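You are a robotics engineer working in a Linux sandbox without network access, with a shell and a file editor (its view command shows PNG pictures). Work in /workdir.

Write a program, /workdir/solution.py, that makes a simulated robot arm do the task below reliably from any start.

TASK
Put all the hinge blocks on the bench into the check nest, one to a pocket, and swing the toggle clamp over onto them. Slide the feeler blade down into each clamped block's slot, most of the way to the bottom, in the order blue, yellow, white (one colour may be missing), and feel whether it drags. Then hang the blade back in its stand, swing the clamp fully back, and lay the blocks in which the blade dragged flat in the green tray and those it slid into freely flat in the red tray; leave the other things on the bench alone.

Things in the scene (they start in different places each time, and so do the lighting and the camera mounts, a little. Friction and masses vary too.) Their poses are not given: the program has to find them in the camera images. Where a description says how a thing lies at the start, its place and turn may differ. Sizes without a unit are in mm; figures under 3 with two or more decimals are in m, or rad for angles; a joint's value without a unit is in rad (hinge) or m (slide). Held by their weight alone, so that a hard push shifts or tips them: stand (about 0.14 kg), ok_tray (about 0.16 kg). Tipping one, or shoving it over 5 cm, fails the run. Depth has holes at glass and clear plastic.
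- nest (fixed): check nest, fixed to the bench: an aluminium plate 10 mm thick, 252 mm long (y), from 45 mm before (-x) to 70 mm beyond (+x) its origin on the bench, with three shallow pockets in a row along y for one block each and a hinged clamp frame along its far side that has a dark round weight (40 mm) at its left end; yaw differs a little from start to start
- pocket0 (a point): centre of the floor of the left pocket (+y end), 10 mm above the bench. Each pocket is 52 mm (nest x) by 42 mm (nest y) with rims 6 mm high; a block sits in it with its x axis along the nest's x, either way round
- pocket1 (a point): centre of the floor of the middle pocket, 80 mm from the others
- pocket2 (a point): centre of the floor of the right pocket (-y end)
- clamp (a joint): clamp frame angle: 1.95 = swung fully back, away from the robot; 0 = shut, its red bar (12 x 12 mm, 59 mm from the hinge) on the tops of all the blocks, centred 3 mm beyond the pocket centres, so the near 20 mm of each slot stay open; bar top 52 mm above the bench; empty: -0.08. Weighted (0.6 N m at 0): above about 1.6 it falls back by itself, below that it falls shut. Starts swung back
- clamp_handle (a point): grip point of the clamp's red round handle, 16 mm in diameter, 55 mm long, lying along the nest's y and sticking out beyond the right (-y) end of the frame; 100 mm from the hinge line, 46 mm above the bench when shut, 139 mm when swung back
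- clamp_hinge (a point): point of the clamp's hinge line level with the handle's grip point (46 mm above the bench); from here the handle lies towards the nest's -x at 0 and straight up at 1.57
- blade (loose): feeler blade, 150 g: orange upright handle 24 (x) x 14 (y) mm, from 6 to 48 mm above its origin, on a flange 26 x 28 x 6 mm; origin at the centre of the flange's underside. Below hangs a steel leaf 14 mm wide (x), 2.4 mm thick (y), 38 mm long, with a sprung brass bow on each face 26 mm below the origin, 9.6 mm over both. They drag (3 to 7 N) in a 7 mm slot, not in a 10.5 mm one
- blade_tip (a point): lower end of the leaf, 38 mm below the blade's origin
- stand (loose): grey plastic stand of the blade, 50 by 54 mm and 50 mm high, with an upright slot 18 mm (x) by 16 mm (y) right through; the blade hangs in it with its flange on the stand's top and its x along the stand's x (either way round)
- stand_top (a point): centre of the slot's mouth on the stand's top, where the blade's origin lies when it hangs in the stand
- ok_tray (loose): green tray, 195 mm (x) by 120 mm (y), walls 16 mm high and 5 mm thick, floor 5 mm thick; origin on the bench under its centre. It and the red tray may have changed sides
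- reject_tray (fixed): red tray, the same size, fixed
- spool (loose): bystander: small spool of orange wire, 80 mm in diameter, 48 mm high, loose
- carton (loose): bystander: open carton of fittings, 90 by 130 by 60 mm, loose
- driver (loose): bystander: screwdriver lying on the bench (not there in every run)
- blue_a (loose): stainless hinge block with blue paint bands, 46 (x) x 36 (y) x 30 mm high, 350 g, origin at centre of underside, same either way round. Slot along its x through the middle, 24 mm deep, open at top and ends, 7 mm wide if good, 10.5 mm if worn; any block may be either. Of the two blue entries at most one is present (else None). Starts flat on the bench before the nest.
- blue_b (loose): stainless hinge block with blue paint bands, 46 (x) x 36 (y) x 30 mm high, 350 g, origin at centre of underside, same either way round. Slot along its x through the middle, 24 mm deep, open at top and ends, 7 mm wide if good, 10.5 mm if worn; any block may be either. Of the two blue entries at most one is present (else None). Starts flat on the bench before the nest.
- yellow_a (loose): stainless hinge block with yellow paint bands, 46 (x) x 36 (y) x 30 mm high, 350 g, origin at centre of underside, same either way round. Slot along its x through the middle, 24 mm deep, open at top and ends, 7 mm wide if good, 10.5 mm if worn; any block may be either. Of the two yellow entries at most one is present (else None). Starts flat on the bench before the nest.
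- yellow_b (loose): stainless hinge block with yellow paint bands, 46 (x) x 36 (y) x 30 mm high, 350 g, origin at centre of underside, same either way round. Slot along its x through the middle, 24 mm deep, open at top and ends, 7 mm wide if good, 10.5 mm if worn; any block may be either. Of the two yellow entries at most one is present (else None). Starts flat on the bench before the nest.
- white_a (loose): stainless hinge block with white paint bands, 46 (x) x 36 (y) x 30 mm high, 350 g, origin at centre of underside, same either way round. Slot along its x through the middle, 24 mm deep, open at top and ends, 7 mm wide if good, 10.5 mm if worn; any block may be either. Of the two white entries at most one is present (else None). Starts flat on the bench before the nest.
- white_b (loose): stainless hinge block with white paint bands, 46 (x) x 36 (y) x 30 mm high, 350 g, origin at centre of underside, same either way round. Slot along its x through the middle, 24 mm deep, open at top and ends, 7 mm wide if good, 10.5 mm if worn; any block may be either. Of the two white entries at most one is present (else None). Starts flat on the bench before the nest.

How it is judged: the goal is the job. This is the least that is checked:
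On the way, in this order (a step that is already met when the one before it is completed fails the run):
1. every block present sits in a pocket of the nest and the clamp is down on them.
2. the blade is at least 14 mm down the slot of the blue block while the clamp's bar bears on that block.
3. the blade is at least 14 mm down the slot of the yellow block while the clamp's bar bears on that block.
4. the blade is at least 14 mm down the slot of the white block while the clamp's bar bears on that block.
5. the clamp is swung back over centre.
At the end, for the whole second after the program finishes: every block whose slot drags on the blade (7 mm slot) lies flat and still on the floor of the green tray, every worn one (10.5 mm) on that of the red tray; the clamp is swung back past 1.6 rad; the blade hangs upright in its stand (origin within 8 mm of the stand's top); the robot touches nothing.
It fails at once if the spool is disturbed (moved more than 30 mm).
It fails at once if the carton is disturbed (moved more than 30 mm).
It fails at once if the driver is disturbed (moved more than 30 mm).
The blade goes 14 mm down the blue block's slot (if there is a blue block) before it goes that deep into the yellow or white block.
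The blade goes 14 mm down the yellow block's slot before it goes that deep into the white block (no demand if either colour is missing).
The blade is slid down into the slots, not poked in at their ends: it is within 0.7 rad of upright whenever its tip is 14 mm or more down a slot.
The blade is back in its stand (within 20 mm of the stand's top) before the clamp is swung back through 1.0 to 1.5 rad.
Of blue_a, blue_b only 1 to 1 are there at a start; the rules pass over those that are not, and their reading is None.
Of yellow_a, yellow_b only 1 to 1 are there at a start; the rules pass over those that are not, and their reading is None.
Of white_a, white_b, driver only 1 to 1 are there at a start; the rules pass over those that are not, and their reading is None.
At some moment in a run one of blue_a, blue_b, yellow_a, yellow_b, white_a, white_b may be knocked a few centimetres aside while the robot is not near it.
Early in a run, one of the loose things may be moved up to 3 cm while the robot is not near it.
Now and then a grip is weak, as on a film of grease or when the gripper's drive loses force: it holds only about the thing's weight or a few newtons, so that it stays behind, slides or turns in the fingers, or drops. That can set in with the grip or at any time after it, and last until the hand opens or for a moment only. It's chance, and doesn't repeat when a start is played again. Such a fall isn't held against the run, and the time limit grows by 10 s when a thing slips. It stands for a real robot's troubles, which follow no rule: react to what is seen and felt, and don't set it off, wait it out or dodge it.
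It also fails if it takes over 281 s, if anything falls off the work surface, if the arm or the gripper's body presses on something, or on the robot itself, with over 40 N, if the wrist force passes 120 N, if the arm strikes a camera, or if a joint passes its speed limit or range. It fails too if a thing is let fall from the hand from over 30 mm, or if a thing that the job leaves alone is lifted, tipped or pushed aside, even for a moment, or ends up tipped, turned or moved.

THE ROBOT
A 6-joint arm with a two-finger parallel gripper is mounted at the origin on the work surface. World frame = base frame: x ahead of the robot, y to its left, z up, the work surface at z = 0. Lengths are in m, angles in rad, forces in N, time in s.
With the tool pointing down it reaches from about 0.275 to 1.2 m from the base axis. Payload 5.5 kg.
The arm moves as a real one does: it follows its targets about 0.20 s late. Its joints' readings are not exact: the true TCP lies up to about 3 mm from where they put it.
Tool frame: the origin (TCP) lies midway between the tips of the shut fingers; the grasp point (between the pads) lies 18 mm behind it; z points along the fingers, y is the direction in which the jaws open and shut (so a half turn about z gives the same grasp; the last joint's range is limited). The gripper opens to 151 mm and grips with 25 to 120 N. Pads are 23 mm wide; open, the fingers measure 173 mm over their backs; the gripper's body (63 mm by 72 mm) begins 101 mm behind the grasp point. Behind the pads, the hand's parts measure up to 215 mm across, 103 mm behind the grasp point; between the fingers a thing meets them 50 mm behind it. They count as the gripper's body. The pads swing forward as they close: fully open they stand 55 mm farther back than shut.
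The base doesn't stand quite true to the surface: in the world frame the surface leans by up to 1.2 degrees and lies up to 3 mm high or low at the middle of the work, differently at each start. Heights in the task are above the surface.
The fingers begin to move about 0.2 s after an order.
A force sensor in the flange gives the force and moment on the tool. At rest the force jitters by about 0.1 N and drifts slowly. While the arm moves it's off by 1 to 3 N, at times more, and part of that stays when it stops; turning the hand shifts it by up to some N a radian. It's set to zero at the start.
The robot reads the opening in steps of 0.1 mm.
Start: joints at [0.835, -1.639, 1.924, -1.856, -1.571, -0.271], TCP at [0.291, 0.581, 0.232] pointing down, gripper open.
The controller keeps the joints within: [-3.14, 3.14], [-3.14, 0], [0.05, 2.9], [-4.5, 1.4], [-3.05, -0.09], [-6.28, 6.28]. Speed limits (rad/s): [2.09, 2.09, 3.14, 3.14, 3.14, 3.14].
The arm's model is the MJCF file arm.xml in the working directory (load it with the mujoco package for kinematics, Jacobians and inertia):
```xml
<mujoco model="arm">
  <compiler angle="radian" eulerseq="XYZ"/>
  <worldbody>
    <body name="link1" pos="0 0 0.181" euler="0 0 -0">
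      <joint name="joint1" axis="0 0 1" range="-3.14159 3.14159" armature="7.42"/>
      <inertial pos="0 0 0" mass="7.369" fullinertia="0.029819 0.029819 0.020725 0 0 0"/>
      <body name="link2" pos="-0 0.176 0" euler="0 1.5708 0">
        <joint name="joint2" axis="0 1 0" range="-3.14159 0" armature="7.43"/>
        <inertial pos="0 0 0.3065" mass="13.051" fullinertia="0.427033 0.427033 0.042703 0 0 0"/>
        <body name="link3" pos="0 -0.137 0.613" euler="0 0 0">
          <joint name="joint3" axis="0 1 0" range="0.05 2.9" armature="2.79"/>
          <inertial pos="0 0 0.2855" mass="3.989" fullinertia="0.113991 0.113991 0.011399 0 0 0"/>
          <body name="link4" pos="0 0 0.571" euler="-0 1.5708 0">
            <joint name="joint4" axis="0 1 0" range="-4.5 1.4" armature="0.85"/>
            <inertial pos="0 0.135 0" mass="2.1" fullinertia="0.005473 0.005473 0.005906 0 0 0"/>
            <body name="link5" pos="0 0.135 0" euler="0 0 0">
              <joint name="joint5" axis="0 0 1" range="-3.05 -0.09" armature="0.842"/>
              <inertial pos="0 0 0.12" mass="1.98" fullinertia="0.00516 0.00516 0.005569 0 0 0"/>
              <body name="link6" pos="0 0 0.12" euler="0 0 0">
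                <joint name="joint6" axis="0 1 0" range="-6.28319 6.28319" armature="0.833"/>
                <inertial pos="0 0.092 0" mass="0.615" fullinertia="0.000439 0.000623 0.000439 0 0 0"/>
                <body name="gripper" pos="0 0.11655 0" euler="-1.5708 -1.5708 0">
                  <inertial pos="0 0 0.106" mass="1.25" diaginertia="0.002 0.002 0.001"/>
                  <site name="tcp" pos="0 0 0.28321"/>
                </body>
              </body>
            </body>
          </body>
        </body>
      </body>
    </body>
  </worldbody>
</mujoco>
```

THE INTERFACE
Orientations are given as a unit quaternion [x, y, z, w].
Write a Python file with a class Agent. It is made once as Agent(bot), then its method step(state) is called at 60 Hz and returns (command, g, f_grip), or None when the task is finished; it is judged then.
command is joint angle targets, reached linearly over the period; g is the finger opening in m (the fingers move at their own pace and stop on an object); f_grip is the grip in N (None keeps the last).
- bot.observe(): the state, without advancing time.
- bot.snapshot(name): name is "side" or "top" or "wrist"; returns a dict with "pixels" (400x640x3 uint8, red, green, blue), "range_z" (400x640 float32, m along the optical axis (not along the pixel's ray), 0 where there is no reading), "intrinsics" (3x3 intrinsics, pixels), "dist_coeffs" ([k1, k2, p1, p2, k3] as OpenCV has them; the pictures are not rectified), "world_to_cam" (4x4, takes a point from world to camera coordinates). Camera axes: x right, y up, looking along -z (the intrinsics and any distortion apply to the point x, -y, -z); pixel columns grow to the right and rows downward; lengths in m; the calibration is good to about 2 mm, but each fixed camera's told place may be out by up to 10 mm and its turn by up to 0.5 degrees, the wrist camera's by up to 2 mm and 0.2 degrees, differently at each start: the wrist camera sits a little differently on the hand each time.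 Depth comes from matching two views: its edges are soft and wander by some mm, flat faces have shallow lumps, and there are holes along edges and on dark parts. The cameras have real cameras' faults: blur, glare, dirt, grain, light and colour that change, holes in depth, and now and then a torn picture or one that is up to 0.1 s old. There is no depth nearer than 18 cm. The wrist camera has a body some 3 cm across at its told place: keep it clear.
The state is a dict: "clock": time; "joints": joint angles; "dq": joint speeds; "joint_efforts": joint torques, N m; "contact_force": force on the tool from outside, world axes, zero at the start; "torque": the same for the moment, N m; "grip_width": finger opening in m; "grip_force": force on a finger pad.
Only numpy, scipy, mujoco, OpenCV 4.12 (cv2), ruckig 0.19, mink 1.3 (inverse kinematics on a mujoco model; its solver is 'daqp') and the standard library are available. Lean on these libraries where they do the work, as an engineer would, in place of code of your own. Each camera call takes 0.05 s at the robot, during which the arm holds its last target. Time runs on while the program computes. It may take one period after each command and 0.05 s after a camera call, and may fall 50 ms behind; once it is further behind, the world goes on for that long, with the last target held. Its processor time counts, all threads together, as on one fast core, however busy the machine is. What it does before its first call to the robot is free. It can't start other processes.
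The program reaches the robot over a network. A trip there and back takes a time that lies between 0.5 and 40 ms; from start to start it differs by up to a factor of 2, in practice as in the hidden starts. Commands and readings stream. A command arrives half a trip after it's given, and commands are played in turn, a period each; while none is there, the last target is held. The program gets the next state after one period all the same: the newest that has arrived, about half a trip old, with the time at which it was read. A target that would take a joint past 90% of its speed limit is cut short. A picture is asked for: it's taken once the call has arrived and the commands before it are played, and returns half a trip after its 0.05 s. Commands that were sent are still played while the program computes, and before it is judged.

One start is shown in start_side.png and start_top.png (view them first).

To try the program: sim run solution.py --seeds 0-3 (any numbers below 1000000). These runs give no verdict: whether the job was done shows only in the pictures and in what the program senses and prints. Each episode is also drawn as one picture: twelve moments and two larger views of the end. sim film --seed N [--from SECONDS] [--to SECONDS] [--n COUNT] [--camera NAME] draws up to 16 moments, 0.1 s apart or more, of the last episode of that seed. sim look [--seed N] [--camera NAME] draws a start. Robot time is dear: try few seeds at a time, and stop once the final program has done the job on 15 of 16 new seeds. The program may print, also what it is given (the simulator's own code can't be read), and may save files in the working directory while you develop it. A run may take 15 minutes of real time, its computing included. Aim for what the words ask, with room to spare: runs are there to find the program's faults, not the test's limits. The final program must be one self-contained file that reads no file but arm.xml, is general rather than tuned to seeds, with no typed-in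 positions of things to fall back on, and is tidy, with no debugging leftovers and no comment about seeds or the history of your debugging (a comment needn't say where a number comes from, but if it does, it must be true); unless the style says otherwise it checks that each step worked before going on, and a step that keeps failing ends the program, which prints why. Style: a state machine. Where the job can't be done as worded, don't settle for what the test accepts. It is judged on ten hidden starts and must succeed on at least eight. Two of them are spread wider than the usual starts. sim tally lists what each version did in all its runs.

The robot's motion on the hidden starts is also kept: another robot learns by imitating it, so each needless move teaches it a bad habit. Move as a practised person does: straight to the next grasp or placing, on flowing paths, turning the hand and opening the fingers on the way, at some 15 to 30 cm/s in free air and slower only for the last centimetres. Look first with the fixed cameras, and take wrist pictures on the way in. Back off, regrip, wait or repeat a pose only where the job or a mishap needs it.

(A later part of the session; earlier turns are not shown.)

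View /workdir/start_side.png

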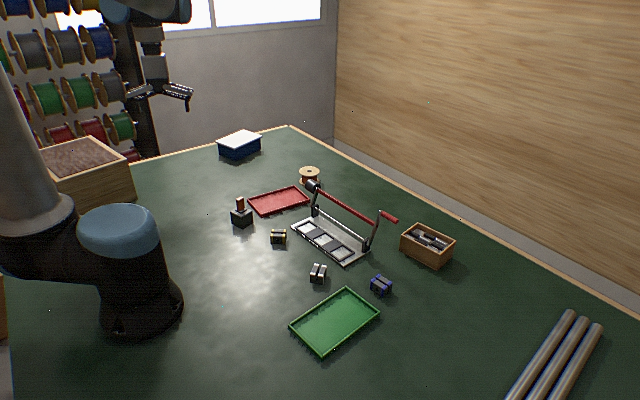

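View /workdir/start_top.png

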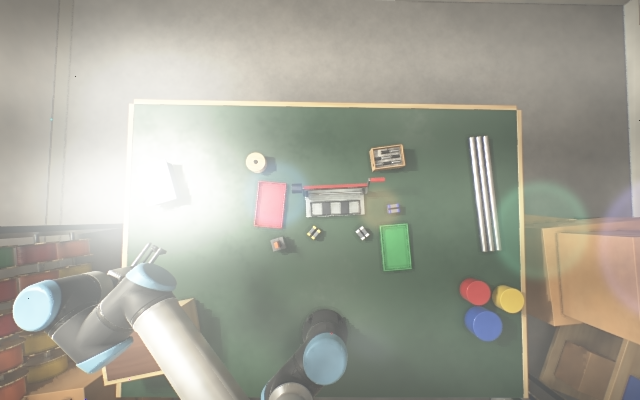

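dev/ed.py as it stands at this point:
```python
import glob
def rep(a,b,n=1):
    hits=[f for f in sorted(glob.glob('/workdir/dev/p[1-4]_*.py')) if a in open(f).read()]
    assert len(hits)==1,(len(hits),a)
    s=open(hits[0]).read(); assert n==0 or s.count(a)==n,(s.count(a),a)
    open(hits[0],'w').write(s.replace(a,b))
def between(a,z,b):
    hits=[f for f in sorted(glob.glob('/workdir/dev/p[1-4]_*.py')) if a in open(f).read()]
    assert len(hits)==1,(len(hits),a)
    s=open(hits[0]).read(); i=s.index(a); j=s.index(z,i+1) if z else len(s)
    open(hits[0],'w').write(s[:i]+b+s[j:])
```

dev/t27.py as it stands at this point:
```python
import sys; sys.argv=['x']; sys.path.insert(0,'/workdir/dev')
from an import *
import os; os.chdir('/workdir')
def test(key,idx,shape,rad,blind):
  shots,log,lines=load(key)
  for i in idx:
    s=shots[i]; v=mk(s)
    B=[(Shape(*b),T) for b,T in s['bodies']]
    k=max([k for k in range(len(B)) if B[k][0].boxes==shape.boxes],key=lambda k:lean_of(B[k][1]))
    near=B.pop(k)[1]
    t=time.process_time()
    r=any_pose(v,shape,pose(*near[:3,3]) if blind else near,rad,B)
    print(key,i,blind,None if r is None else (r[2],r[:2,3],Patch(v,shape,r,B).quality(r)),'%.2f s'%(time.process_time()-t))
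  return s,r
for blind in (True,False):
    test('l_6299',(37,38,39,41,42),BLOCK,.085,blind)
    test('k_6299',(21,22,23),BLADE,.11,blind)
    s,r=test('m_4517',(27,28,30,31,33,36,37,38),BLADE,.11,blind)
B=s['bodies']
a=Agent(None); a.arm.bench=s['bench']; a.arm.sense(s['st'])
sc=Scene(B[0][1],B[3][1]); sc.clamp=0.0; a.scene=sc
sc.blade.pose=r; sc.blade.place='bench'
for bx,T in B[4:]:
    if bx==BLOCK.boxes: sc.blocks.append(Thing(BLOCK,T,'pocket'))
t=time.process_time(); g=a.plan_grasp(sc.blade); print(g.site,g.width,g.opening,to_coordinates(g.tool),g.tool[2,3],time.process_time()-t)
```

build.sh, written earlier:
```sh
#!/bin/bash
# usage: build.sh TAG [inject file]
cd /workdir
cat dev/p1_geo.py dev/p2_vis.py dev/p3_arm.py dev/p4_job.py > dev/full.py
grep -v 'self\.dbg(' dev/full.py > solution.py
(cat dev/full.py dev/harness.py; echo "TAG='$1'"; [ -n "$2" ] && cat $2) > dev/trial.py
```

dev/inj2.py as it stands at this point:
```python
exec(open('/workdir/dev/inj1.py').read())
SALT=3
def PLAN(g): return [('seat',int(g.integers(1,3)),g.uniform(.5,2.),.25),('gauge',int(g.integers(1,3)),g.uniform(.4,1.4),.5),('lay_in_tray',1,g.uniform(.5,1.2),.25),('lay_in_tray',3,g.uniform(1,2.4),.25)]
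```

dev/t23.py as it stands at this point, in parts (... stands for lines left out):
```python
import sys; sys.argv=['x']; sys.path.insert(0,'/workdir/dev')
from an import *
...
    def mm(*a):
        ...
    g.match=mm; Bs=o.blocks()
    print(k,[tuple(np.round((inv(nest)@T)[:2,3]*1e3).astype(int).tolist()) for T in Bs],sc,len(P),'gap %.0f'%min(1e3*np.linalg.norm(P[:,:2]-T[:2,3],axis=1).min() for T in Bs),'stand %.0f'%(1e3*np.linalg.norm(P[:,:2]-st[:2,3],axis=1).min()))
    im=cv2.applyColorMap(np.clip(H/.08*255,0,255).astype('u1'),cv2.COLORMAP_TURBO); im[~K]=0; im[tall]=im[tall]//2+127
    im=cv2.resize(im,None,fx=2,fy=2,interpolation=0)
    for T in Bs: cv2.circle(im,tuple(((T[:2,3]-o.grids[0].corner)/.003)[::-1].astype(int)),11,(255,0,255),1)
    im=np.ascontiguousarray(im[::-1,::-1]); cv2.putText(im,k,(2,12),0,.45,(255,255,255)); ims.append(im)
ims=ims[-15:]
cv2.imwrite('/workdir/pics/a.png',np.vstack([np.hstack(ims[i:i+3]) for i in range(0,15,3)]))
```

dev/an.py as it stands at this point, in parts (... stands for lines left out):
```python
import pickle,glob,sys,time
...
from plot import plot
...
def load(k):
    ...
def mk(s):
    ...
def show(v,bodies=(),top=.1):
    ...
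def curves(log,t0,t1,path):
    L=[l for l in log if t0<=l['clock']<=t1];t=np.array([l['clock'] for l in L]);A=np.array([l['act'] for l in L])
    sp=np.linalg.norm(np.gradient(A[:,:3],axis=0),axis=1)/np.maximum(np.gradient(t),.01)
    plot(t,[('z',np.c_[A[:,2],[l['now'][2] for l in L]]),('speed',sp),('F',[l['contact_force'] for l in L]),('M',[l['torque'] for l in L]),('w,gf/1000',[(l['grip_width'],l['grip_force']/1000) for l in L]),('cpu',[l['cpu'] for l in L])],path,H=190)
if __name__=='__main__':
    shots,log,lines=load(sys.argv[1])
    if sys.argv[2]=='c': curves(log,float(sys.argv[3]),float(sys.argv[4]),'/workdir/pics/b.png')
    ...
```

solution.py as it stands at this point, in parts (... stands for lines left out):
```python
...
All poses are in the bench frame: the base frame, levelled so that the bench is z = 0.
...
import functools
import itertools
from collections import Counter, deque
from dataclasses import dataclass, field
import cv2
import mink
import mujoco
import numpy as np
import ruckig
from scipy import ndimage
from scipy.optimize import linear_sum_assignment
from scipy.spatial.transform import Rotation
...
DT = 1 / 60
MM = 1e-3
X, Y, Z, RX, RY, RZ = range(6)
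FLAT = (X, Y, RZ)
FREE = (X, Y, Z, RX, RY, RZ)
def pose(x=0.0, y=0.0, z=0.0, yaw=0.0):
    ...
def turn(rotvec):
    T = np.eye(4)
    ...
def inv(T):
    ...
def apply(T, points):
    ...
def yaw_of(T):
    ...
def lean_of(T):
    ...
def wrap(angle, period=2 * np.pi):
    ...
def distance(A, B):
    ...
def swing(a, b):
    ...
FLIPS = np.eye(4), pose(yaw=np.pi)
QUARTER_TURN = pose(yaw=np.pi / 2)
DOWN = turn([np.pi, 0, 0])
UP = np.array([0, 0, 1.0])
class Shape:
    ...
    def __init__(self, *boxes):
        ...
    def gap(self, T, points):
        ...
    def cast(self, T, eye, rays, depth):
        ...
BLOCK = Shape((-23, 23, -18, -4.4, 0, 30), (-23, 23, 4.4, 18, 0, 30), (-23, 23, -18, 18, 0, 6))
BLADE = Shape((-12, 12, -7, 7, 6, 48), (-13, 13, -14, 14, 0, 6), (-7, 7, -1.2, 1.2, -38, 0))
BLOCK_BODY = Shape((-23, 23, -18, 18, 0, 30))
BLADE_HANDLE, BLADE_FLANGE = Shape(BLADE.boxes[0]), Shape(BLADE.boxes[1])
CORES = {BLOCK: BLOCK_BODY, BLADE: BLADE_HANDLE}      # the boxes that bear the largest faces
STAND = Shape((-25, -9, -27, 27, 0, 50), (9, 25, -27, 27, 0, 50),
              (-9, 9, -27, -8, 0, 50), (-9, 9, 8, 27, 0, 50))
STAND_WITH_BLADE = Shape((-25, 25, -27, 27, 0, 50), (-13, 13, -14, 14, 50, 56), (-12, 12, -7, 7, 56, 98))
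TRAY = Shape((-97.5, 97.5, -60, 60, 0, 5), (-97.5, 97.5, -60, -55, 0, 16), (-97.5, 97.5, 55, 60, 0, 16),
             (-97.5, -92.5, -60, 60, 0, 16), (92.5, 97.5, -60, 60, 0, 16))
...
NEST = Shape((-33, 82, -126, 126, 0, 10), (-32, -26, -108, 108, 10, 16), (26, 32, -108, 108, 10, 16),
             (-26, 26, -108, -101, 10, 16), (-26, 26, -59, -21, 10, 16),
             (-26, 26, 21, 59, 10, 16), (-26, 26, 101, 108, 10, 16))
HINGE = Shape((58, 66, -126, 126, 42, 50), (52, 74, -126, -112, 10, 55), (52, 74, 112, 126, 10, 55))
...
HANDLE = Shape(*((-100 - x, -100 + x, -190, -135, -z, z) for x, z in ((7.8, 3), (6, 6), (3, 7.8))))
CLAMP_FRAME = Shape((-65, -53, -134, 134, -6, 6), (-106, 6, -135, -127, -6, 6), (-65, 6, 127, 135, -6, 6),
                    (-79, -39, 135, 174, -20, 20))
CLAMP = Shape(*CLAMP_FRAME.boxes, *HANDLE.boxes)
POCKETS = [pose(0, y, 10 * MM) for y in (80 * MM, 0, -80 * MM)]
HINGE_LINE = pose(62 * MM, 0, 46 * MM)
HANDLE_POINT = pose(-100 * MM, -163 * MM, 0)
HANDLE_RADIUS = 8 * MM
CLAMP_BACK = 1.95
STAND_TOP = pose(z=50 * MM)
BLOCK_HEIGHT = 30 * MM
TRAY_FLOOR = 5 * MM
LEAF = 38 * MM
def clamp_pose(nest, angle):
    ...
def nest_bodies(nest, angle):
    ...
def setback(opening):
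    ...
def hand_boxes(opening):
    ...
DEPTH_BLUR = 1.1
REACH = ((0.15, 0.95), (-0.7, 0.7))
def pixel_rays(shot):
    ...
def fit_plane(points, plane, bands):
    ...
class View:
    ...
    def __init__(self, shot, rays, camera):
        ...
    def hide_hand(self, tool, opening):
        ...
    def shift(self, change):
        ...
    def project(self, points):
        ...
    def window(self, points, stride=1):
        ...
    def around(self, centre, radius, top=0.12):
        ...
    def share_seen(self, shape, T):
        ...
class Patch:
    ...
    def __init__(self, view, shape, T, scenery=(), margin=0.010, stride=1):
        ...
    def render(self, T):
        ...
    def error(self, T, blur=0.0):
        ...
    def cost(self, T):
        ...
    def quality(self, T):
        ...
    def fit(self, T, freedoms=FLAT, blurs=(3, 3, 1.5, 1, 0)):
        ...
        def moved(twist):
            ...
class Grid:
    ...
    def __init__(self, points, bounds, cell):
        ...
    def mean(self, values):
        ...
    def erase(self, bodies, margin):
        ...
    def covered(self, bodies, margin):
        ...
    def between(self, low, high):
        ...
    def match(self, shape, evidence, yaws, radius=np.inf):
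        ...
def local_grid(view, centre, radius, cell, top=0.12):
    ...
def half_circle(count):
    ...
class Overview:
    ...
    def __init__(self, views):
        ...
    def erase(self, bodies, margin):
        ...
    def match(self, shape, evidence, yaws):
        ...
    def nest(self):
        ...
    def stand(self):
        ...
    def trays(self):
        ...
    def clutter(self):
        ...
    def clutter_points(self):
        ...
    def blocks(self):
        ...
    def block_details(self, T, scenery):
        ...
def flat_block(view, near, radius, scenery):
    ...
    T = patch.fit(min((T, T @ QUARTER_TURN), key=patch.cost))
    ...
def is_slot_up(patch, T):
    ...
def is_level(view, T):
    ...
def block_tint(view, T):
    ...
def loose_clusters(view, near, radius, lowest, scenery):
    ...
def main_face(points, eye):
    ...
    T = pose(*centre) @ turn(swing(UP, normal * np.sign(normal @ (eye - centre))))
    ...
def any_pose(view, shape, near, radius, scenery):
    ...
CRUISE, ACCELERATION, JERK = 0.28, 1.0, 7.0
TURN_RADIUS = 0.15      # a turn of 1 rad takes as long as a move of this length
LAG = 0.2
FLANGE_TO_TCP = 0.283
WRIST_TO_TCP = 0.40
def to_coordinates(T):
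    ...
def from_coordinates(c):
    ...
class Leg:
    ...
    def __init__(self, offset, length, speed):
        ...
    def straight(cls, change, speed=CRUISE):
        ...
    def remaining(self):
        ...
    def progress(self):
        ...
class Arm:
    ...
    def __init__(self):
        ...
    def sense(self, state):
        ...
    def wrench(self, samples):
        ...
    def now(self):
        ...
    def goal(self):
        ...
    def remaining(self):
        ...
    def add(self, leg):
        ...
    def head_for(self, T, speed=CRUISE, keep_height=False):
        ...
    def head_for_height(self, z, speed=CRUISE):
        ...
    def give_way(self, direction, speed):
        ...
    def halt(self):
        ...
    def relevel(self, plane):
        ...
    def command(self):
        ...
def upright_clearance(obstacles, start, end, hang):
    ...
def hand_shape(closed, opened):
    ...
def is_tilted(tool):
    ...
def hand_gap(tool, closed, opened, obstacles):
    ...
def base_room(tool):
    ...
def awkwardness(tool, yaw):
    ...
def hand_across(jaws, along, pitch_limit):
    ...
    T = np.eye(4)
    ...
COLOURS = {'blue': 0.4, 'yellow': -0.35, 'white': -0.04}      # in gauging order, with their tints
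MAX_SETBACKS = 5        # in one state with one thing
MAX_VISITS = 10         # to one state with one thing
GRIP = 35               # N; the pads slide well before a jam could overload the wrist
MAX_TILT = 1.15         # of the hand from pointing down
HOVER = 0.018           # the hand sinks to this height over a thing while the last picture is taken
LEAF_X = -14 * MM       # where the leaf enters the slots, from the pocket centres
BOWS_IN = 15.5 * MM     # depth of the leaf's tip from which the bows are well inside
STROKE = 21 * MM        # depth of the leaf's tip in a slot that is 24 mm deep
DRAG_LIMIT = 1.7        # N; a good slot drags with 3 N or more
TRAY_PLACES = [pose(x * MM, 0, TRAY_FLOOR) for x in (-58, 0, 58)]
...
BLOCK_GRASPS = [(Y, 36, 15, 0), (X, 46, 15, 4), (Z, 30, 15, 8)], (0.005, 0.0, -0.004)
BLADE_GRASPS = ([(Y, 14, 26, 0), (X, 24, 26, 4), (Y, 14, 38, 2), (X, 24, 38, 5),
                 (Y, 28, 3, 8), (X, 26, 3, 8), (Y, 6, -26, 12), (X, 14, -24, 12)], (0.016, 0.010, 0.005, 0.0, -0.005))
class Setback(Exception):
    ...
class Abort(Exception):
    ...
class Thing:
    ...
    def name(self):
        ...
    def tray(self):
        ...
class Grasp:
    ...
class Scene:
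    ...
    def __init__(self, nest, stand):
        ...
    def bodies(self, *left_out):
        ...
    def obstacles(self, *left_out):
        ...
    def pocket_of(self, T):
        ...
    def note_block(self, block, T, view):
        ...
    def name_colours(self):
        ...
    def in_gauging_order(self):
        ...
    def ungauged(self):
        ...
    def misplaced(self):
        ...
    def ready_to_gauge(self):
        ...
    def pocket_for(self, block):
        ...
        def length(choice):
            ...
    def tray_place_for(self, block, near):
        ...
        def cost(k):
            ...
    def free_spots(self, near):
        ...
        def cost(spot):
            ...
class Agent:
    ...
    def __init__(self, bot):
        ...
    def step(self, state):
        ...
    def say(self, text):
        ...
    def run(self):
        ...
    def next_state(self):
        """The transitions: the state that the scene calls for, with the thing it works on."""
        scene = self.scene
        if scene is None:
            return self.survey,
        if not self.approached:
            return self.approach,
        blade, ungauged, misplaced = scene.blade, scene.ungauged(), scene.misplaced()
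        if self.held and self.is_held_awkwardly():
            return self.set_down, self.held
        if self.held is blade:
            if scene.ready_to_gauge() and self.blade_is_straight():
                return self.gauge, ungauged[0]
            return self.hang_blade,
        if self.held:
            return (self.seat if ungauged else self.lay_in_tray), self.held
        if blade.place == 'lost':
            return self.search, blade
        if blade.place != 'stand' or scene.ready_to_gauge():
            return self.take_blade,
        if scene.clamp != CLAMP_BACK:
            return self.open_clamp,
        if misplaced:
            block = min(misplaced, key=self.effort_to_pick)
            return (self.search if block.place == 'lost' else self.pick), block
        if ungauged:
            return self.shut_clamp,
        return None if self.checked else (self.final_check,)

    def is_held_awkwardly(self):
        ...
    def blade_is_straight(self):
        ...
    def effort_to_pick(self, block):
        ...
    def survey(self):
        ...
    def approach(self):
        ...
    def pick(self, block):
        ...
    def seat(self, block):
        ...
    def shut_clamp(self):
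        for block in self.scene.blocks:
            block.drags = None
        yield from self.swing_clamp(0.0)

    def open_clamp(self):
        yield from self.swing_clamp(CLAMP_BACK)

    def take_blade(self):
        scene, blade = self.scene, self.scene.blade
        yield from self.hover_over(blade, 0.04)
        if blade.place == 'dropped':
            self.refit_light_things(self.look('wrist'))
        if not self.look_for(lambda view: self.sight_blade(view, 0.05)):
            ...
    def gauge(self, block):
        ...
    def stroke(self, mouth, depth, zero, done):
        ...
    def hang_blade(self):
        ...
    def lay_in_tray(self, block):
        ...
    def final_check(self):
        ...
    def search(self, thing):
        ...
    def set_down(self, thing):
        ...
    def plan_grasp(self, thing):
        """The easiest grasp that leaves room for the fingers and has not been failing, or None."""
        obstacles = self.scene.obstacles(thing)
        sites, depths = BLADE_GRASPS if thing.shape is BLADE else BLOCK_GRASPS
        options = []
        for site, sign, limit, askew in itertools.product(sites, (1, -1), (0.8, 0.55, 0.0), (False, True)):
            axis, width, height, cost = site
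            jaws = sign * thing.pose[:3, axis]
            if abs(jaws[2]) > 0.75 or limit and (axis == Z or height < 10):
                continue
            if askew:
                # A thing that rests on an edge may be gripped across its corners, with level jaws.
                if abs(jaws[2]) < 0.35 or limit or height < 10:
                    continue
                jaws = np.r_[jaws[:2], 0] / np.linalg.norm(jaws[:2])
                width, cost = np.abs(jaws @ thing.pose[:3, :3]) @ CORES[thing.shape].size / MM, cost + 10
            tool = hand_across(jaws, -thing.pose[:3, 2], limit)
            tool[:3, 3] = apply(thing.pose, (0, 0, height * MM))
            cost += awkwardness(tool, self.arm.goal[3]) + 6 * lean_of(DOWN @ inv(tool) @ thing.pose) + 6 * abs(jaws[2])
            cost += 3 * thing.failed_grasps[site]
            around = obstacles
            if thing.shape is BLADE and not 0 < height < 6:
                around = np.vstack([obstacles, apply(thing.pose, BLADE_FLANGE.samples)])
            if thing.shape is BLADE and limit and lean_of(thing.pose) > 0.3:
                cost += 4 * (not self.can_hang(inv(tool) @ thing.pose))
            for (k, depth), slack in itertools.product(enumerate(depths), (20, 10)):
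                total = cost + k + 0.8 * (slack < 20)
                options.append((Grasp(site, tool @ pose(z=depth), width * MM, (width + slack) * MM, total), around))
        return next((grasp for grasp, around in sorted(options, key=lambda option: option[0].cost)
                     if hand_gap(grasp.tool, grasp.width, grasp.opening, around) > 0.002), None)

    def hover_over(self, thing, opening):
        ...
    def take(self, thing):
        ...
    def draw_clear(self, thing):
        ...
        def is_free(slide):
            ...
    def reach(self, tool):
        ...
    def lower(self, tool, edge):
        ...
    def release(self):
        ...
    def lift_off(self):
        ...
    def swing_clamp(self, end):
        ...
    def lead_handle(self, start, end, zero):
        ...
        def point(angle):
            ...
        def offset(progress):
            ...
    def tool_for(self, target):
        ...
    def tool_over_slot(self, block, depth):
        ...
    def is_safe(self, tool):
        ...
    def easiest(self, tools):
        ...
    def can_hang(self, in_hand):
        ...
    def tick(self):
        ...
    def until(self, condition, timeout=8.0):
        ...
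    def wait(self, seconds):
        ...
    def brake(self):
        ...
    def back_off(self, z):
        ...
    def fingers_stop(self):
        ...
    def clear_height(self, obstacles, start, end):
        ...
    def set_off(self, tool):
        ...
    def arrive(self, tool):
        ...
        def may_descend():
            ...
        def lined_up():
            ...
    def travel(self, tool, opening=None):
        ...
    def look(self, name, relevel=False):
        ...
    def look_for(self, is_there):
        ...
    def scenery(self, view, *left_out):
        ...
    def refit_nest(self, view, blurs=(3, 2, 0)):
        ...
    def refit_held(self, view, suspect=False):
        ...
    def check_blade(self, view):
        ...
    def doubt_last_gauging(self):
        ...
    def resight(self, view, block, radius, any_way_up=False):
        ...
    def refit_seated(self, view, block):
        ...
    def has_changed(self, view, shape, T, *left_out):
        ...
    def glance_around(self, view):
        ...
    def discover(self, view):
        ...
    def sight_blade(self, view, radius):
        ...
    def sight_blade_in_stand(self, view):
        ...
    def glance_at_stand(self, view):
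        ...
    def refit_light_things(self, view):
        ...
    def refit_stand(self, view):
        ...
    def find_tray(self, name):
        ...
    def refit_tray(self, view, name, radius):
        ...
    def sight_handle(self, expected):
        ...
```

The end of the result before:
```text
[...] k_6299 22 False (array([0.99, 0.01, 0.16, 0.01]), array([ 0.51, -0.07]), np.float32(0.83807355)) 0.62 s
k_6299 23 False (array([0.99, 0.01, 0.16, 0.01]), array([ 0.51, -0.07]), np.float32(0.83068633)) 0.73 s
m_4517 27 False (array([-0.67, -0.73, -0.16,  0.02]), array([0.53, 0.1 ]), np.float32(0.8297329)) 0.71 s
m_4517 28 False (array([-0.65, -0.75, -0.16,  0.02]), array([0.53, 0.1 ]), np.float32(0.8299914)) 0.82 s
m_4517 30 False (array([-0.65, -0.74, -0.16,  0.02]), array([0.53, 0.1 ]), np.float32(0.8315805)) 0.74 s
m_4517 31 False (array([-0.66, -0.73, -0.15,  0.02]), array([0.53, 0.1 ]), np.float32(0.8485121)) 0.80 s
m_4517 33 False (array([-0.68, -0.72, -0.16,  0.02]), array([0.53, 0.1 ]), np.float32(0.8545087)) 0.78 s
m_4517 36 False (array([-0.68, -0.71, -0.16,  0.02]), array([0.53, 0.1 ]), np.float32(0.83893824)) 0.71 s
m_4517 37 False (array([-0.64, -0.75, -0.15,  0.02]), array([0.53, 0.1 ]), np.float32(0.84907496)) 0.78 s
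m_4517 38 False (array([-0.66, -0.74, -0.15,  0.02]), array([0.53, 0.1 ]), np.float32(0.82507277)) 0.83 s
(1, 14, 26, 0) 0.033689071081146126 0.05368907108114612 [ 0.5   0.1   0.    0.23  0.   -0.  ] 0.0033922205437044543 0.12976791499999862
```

```bash
cd /workdir/dev; python - <<'EOF'
from ed import *
rep("""                jaws = np.r_[jaws[:2], 0] / np.linalg.norm(jaws[:2])
""","""                jaws = np.cross(sign * UP, thing.pose[:3, np.argmin(np.abs(thing.pose[2, :3]))])
                jaws /= np.linalg.norm(jaws)
""")
EOF
cd ..; dev/build.sh n dev/inj2.py; export OPENBLAS_NUM_THREADS=1; python dev/t27.py | tail -1
cat > dev/t28.py <<'EOF'
import sys; sys.argv=['x']; sys.path.insert(0,'/workdir/dev')
from an import *
import os; os.chdir('/workdir')
ims=[]
for f in sorted(glob.glob('data/[fghjklm]_*.pk')):
  key=f[5:-3]
  if key in('m_4517','k_6299'): continue
  shots,log,lines=load(key); last=-9
  for i,s in enumerate(shots):
    if s['title'] not in('take_blade',) : continue
    B=[(Shape(*b),T) for b,T in s['bodies']]
    ks=[k for k in range(len(B)) if B[k][0].boxes==BLADE.boxes]
    if not ks: continue
    near=B.pop(ks[0])[1]
    if distance(near,B[3][1])<.02 or s['st']['clock']<last+.3: continue
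    last=s['st']['clock']
    v=mk(s); r=any_pose(v,BLADE,pose(*near[:3,3]),.11,B)
    im=show(v,[(BLADE,r)] if r is not None else [])[90:290,250:450].copy(); cv2.putText(im,'%s %d'%(key,i),(2,12),0,.45,(255,255,255)); ims.append(im)
print(len(ims)); ims=ims[-49:]
while len(ims)%7: ims.append(ims[0]*0)
cv2.imwrite('/workdir/pics/a.png',np.vstack([np.hstack(ims[i:i+7]) for i in range(0,len(ims),7)]))
EOF
python dev/t28.py
```

View /workdir/pics/a.png

```text
(1, 14, 26, 0) 0.027237172164690234 0.047237172164690235 [ 0.5   0.1   0.    0.06  0.   -0.  ] 0.0033922205437044543 0.07144679299999979
29
```

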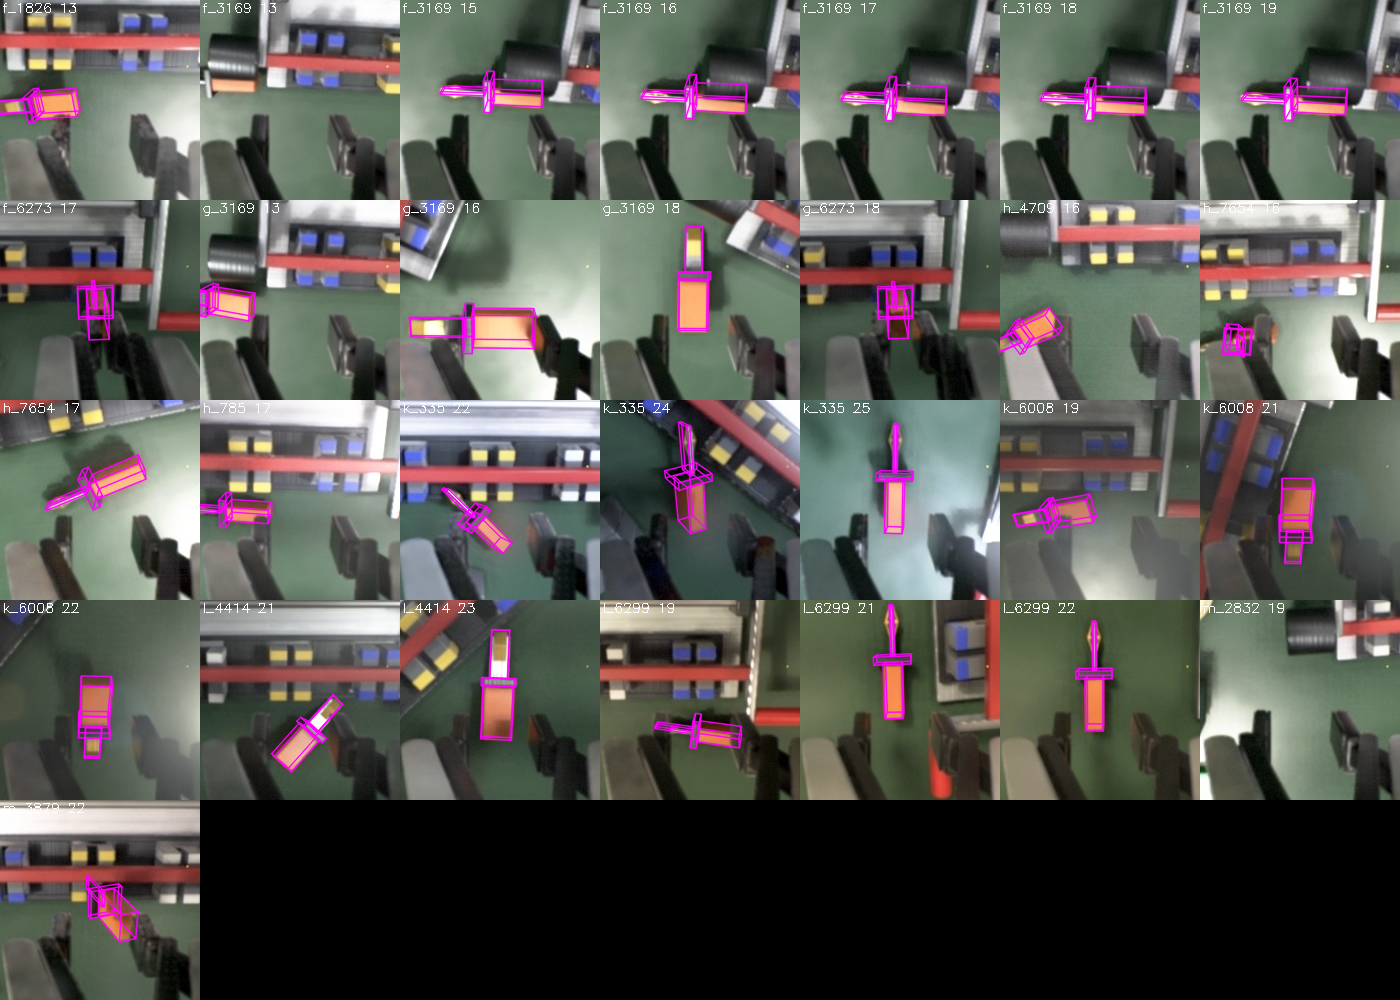

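```bash
cd /workdir; export OPENBLAS_NUM_THREADS=1; sed -n '/seat white/,/shut_clamp/p' data/m_3879.txt; python dev/an.py m_7698 c 12 15.5; cp pics/b.png pics/c.png; python dev/an.py m_3879 c 18.3 22;  python - <<'EOF'
import cv2,numpy as np
cv2.imwrite('pics/b.png',cv2.resize(np.hstack([cv2.imread('pics/b.png'),cv2.imread('pics/c.png')]),None,fx=.7,fy=.9,interpolation=cv2.INTER_AREA))
EOF
```

View /workdir/pics/b.png

```text
  18.3 seat white block
       plane [ 0.76 -0.87 -1.21] -0.74
       held 0.76 -0.26 [-1.02 -0.    9.45] [-0.  0. 10.] 0.07
       plane [ 0.48 -1.02 -0.37] -0.06
       held 0.82 -0.18 [-0.41 -0.   13.27] [-0.  0. 10.] 0.01
       touch 3.69 0.52
       plane [ 0.54 -0.78 -0.35] -0.01
  21.4 shut_clamp
```

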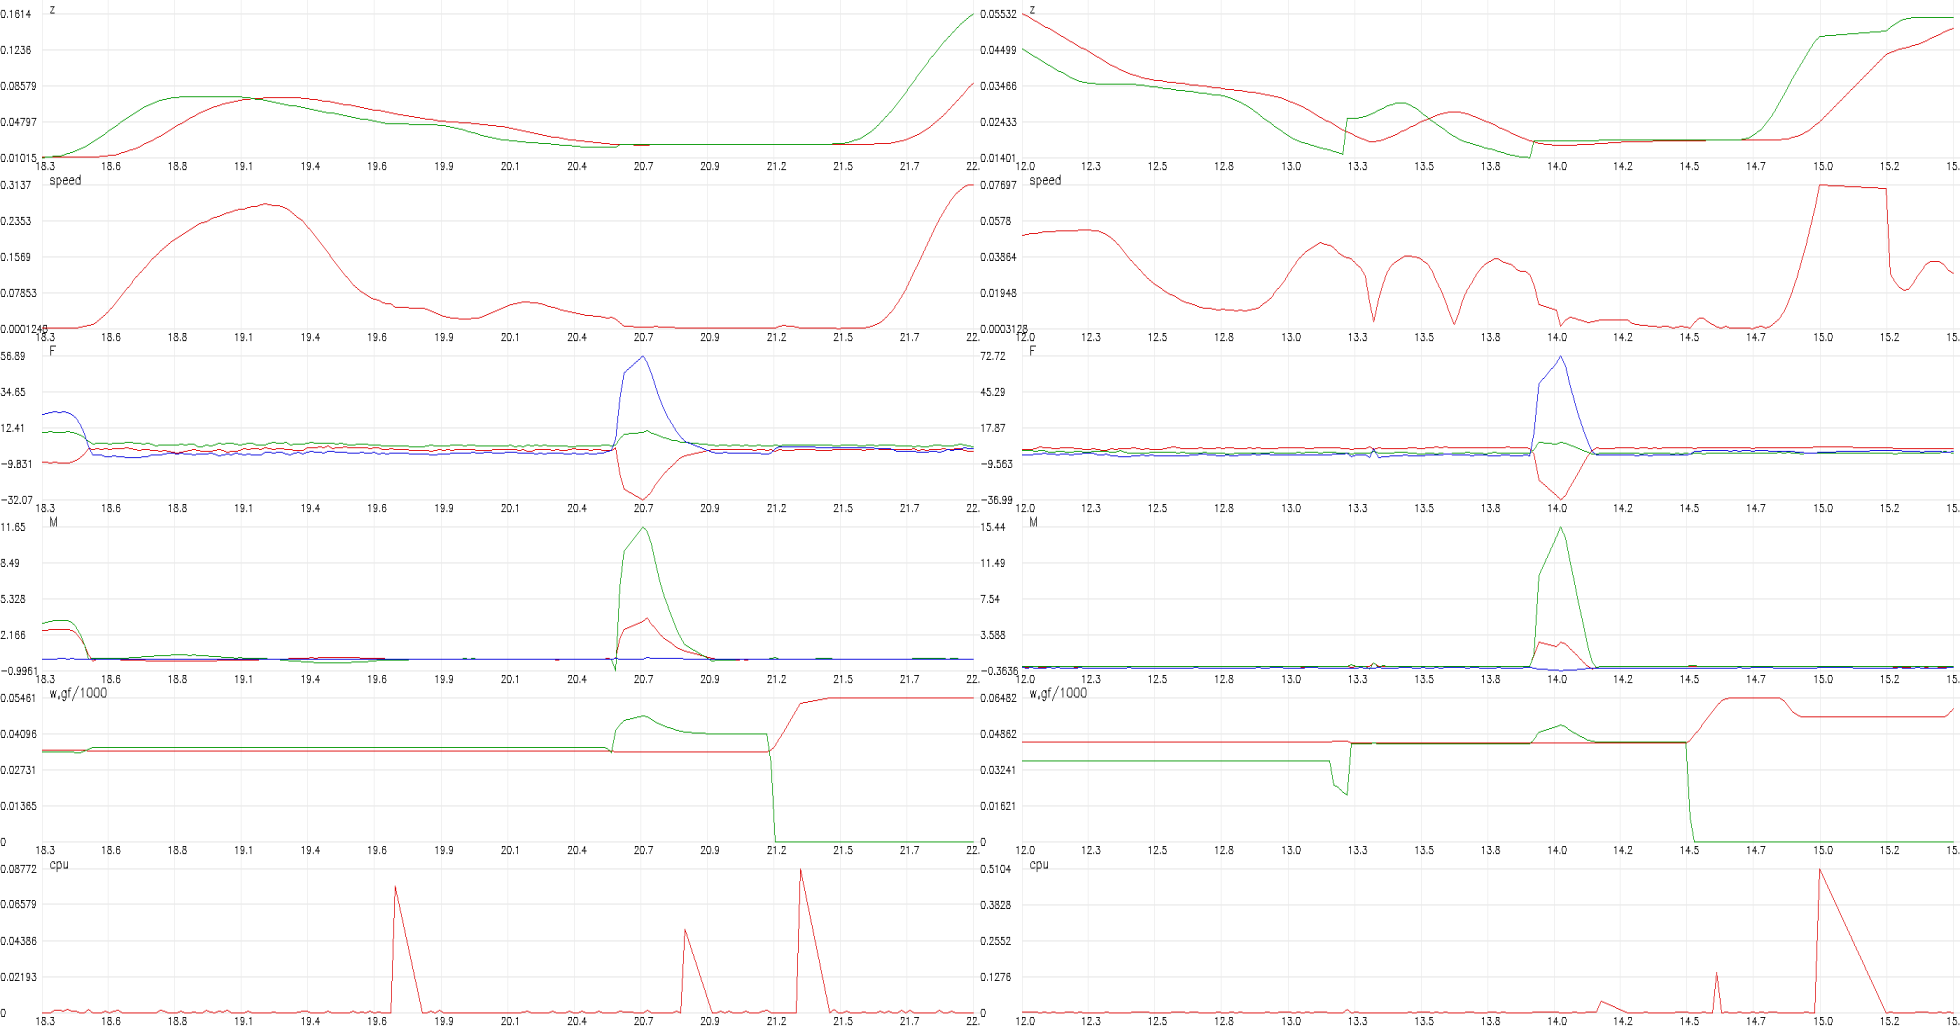

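```bash
cd /workdir; export OPENBLAS_NUM_THREADS=1; sed -i 's/>36 and/>85 and/' dev/harness.py; dev/build.sh n dev/inj2.py; sim run dev/trial.py --seeds 31,34 2>&1 | cut -c1-220
```

```text
seed 31: ran (89.53 s, 0.68 s of it while the program computed)
  peaks (forces smoothed over 0.04 s; joint_speed as a share of its limit): {'wrist_N': 25.67, 'joint_speed': 0.66}
  printed:
       0.0 s  survey
    [('seat', 2, 0.5401879847223703, 0.25), ('gauge', 2, 0.5745917809045606, 0.5), ('lay_in_tray', 1, 0.8511934695343373, 0.25), ('lay_in_tray', 3, 2.131966389106899, 0.25)]
       0.3 s  approach
       2.1 s  pick blue block
       4.5 s  seat blue block
       7.5 s  pick yellow block
      10.4 s  seat yellow block
      11.5 s  setback: the yellow block slipped out of the fingers
      11.8 s  pick yellow block
      12.6 s  the yellow block has moved: looking again from straight above it
      12.6 s  pick yellow block
      14.1 s  the yellow block has moved: looking again from straight above it
      14.1 s  pick yellow block
      16.8 s  seat yellow block
      19.6 s  shut_clamp
      25.1 s  take_blade
      29.1 s  gauge blue block
      33.2 s  blue block: drag 4.7 N, for the green tray
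      33.2 s  gauge yellow block
      34.2 s  setback: the grip on the blade is giving way
      34.2 s  gauge yellow block
      34.5 s  setback: the blade slipped out of the fingers
      34.5 s  take_blade
      35.0 s  the blade has moved: looking again from straight above it
      35.0 s  take_blade
      38.2 s  set_down blade
      41.7 s  take_blade
      46.6 s  hang_blade
      51.5 s  take_blade
      54.6 s  gauge yellow block
      58.7 s  yellow block: drag 0.1 N, for the red tray
      58.7 s  hang_blade
      62.4 s  open_clamp
      68.6 s  pick yellow block
      72.0 s  lay_in_tray yellow block
      73.4 s  setback: the yellow block slipped out of the fingers
      73.7 s  pick yellow block
      74.7 s  the yellow block has moved: looking again from straight above it
      74.7 s  pick yellow block
      76.9 s  lay_in_tray yellow block
      80.0 s  pick blue block
      83.8 s  lay_in_tray blue block
      86.2 s  setback: the grip on the blue block is giving way
      86.2 s  lay_in_tray blue block
      86.5 s  setback: the blue block slipped out of the fingers
      86.5 s  pick blue block
      87.1 s  final_check
      87.9 s  finished: blue block in the green tray, yellow block in the red tray
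    log n_4517
seed 34: ran (95.95 s, 1.22 s of it while the program computed)
  peaks (forces smoothed over 0.04 s; joint_speed as a share of its limit): {'wrist_N': 47.17, 'joint_speed': 0.75}
  printed:
       0.0 s  survey
    [('seat', 2, 1.8040988687598531, 0.25), ('gauge', 2, 1.399261141334827, 0.5), ('lay_in_tray', 1, 0.5016792738623634, 0.25), ('lay_in_tray', 3, 2.260287340133596, 0.25)]
       0.5 s  approach
       2.8 s  pick yellow block
       4.9 s  seat yellow block
       8.0 s  pick white block
      10.5 s  seat white block
      12.6 s  setback: the grip on the white block is giving way
      12.6 s  seat white block
      14.3 s  pick blue block
      17.0 s  seat blue block
      20.8 s  shut_clamp
      26.3 s  take_blade
      29.3 s  gauge blue block
      32.6 s  blue block: drag 0.2 N, for the red tray
      32.6 s  gauge yellow block
      34.3 s  setback: the grip on the blade is giving way
      34.3 s  gauge yellow block
      34.3 s  setback: the blade has turned in the fingers
      34.7 s  hang_blade
      34.8 s  setback: the blade slipped out of the fingers
      35.1 s  take_blade
      37.2 s  gauge yellow block
      39.7 s  yellow block: drag 0.0 N, for the red tray
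      39.7 s  gauge white block
      43.0 s  white block: drag 5.9 N, for the green tray
      43.0 s  hang_blade
      46.0 s  open_clamp
      51.4 s  pick white block
      54.8 s  lay_in_tray white block
      55.8 s  setback: the white block slipped out of the fingers
      56.1 s  pick white block
      57.3 s  setback: the white block is not where it was
      57.8 s  search white block
      59.0 s  pick white block
      63.2 s  set_down white block
      65.4 s  pick white block
      69.9 s  set_down white block
      74.2 s  pick white block
      77.4 s  lay_in_tray white block
      81.0 s  pick blue block
      83.7 s  lay_in_tray blue block
      86.2 s  setback: the grip on the blue block is giving way
      86.2 s  lay_in_tray blue block
      86.5 s  setback: the blue block slipped out of the fingers
      86.5 s  pick blue block
      87.0 s  pick yellow block
      90.3 s  lay_in_tray yellow block
      93.7 s  final_check
      94.4 s  finished: white block in the green tray, yellow block in the red tray, blue block in the red tray
    log n_9099
seed 31 drawn, picture: /workdir/pics/film_56_31.png
seed 34 drawn, picture: /workdir/pics/film_56_34.png
2 run
```

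```bash
cd /workdir; python - <<'EOF'
import ast,re
s=open('solution.py').read(); t=ast.parse(s)
names=set()
for n in ast.walk(t):
    if isinstance(n,(ast.FunctionDef,ast.ClassDef)): names.add(n.name)
    if isinstance(n,ast.Name) and isinstance(n.ctx,ast.Store): names.add(n.id)
    if isinstance(n,ast.Attribute) and isinstance(n.ctx,ast.Store): names.add(n.attr)
    if isinstance(n,ast.alias): names.add(n.asname or n.name)
    if isinstance(n,ast.arg): names.add(n.arg)
print([n for n in names if len(re.findall(r'\b%s\b'%n,s))<2])
for f in ast.walk(t):
    if isinstance(f,ast.FunctionDef):
        st={n.id for n in ast.walk(f) if isinstance(n,ast.Name) and isinstance(n.ctx,ast.Store)}|{a.arg for a in f.args.args}
        ld={n.id for n in ast.walk(f) if isinstance(n,ast.Name) and isinstance(n.ctx,ast.Load)}
        if st-ld-{'_','self'}: print(f.name,st-ld)
print([i+1 for i,l in enumerate(s.split('\n')) if len(l)>120], re.findall('dbg|seed|debug|open\(',s))
EOF
export OPENBLAS_NUM_THREADS=1; sim run solution.py --seeds 100-103 2>&1 | grep -v " s  \(pick\|seat\|lay_in\|gauge\|survey\|approach\|shut\|open\|hang\|take_bl\|final\)" | cut -c1-200
```

```text
['Agent', 'max_jerk', 'target_position', 'max_velocity', 'max_acceleration']
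[] []
seed 100: ran (72.26 s, 0.09 s of it while the program computed)
  peaks (forces smoothed over 0.04 s; joint_speed as a share of its limit): {'wrist_N': 25.73, 'joint_speed': 0.73}
  printed:
      32.0 s  blue block: drag 5.3 N, for the green tray
      35.1 s  yellow block: drag 0.1 N, for the red tray
      38.7 s  white block: drag 5.5 N, for the green tray
      70.8 s  finished: yellow block in the red tray, white block in the green tray, blue block in the green tray
seed 101: ran (70.75 s, 0.09 s of it while the program computed)
  peaks (forces smoothed over 0.04 s; joint_speed as a share of its limit): {'wrist_N': 26.71, 'joint_speed': 0.75}
  printed:
      32.0 s  blue block: drag -0.1 N, for the red tray
      35.2 s  yellow block: drag -0.1 N, for the red tray
      38.4 s  white block: drag -0.1 N, for the red tray
      69.3 s  finished: blue block in the red tray, yellow block in the red tray, white block in the red tray
seed 102: ran (71.58 s, 0.1 s of it while the program computed)
  peaks (forces smoothed over 0.04 s; joint_speed as a share of its limit): {'wrist_N': 25.23, 'joint_speed': 0.62}
  printed:
      32.2 s  blue block: drag 5.0 N, for the green tray
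      35.5 s  yellow block: drag 5.0 N, for the green tray
      38.8 s  white block: drag 0.4 N, for the red tray
      70.2 s  finished: yellow block in the green tray, blue block in the green tray, white block in the red tray
seed 103: ran (71.87 s, 0.05 s of it while the program computed)
  peaks (forces smoothed over 0.04 s; joint_speed as a share of its limit): {'wrist_N': 24.24, 'joint_speed': 0.62}
  printed:
      32.0 s  blue block: drag 0.1 N, for the red tray
      35.2 s  yellow block: drag 0.2 N, for the red tray
      38.7 s  white block: drag 4.9 N, for the green tray
      70.5 s  finished: white block in the green tray, blue block in the red tray, yellow block in the red tray
seed 100 drawn, picture: /workdir/pics/film_60_100.png
seed 101 drawn, picture: /workdir/pics/film_60_101.png
seed 102 drawn, picture: /workdir/pics/film_60_102.png
seed 103 drawn, picture: /workdir/pics/film_60_103.png
4 run
<stdin>:16: SyntaxWarning: invalid escape sequence '\('
```

```bash
cd /workdir; cat > dev/ends.py <<'EOF'
import sys,glob,os,cv2,numpy as np
ims=[]
for n in sys.argv[1:]:
    f=max(glob.glob('pics/film_*_%s.png'%n),key=os.path.getmtime); im=cv2.imread(f)[675:]
    im=np.hstack([cv2.resize(im[:,:600],(640,480)),cv2.resize(im[110:335,690:1110],(896,480),interpolation=cv2.INTER_CUBIC)]); cv2.putText(im,n,(560,24),0,.8,(0,255,255),2); ims.append(im)
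cv2.imwrite('pics/a.png',np.vstack(ims))
EOF
python dev/ends.py 100 101 102 103
```

View /workdir/pics/a.png

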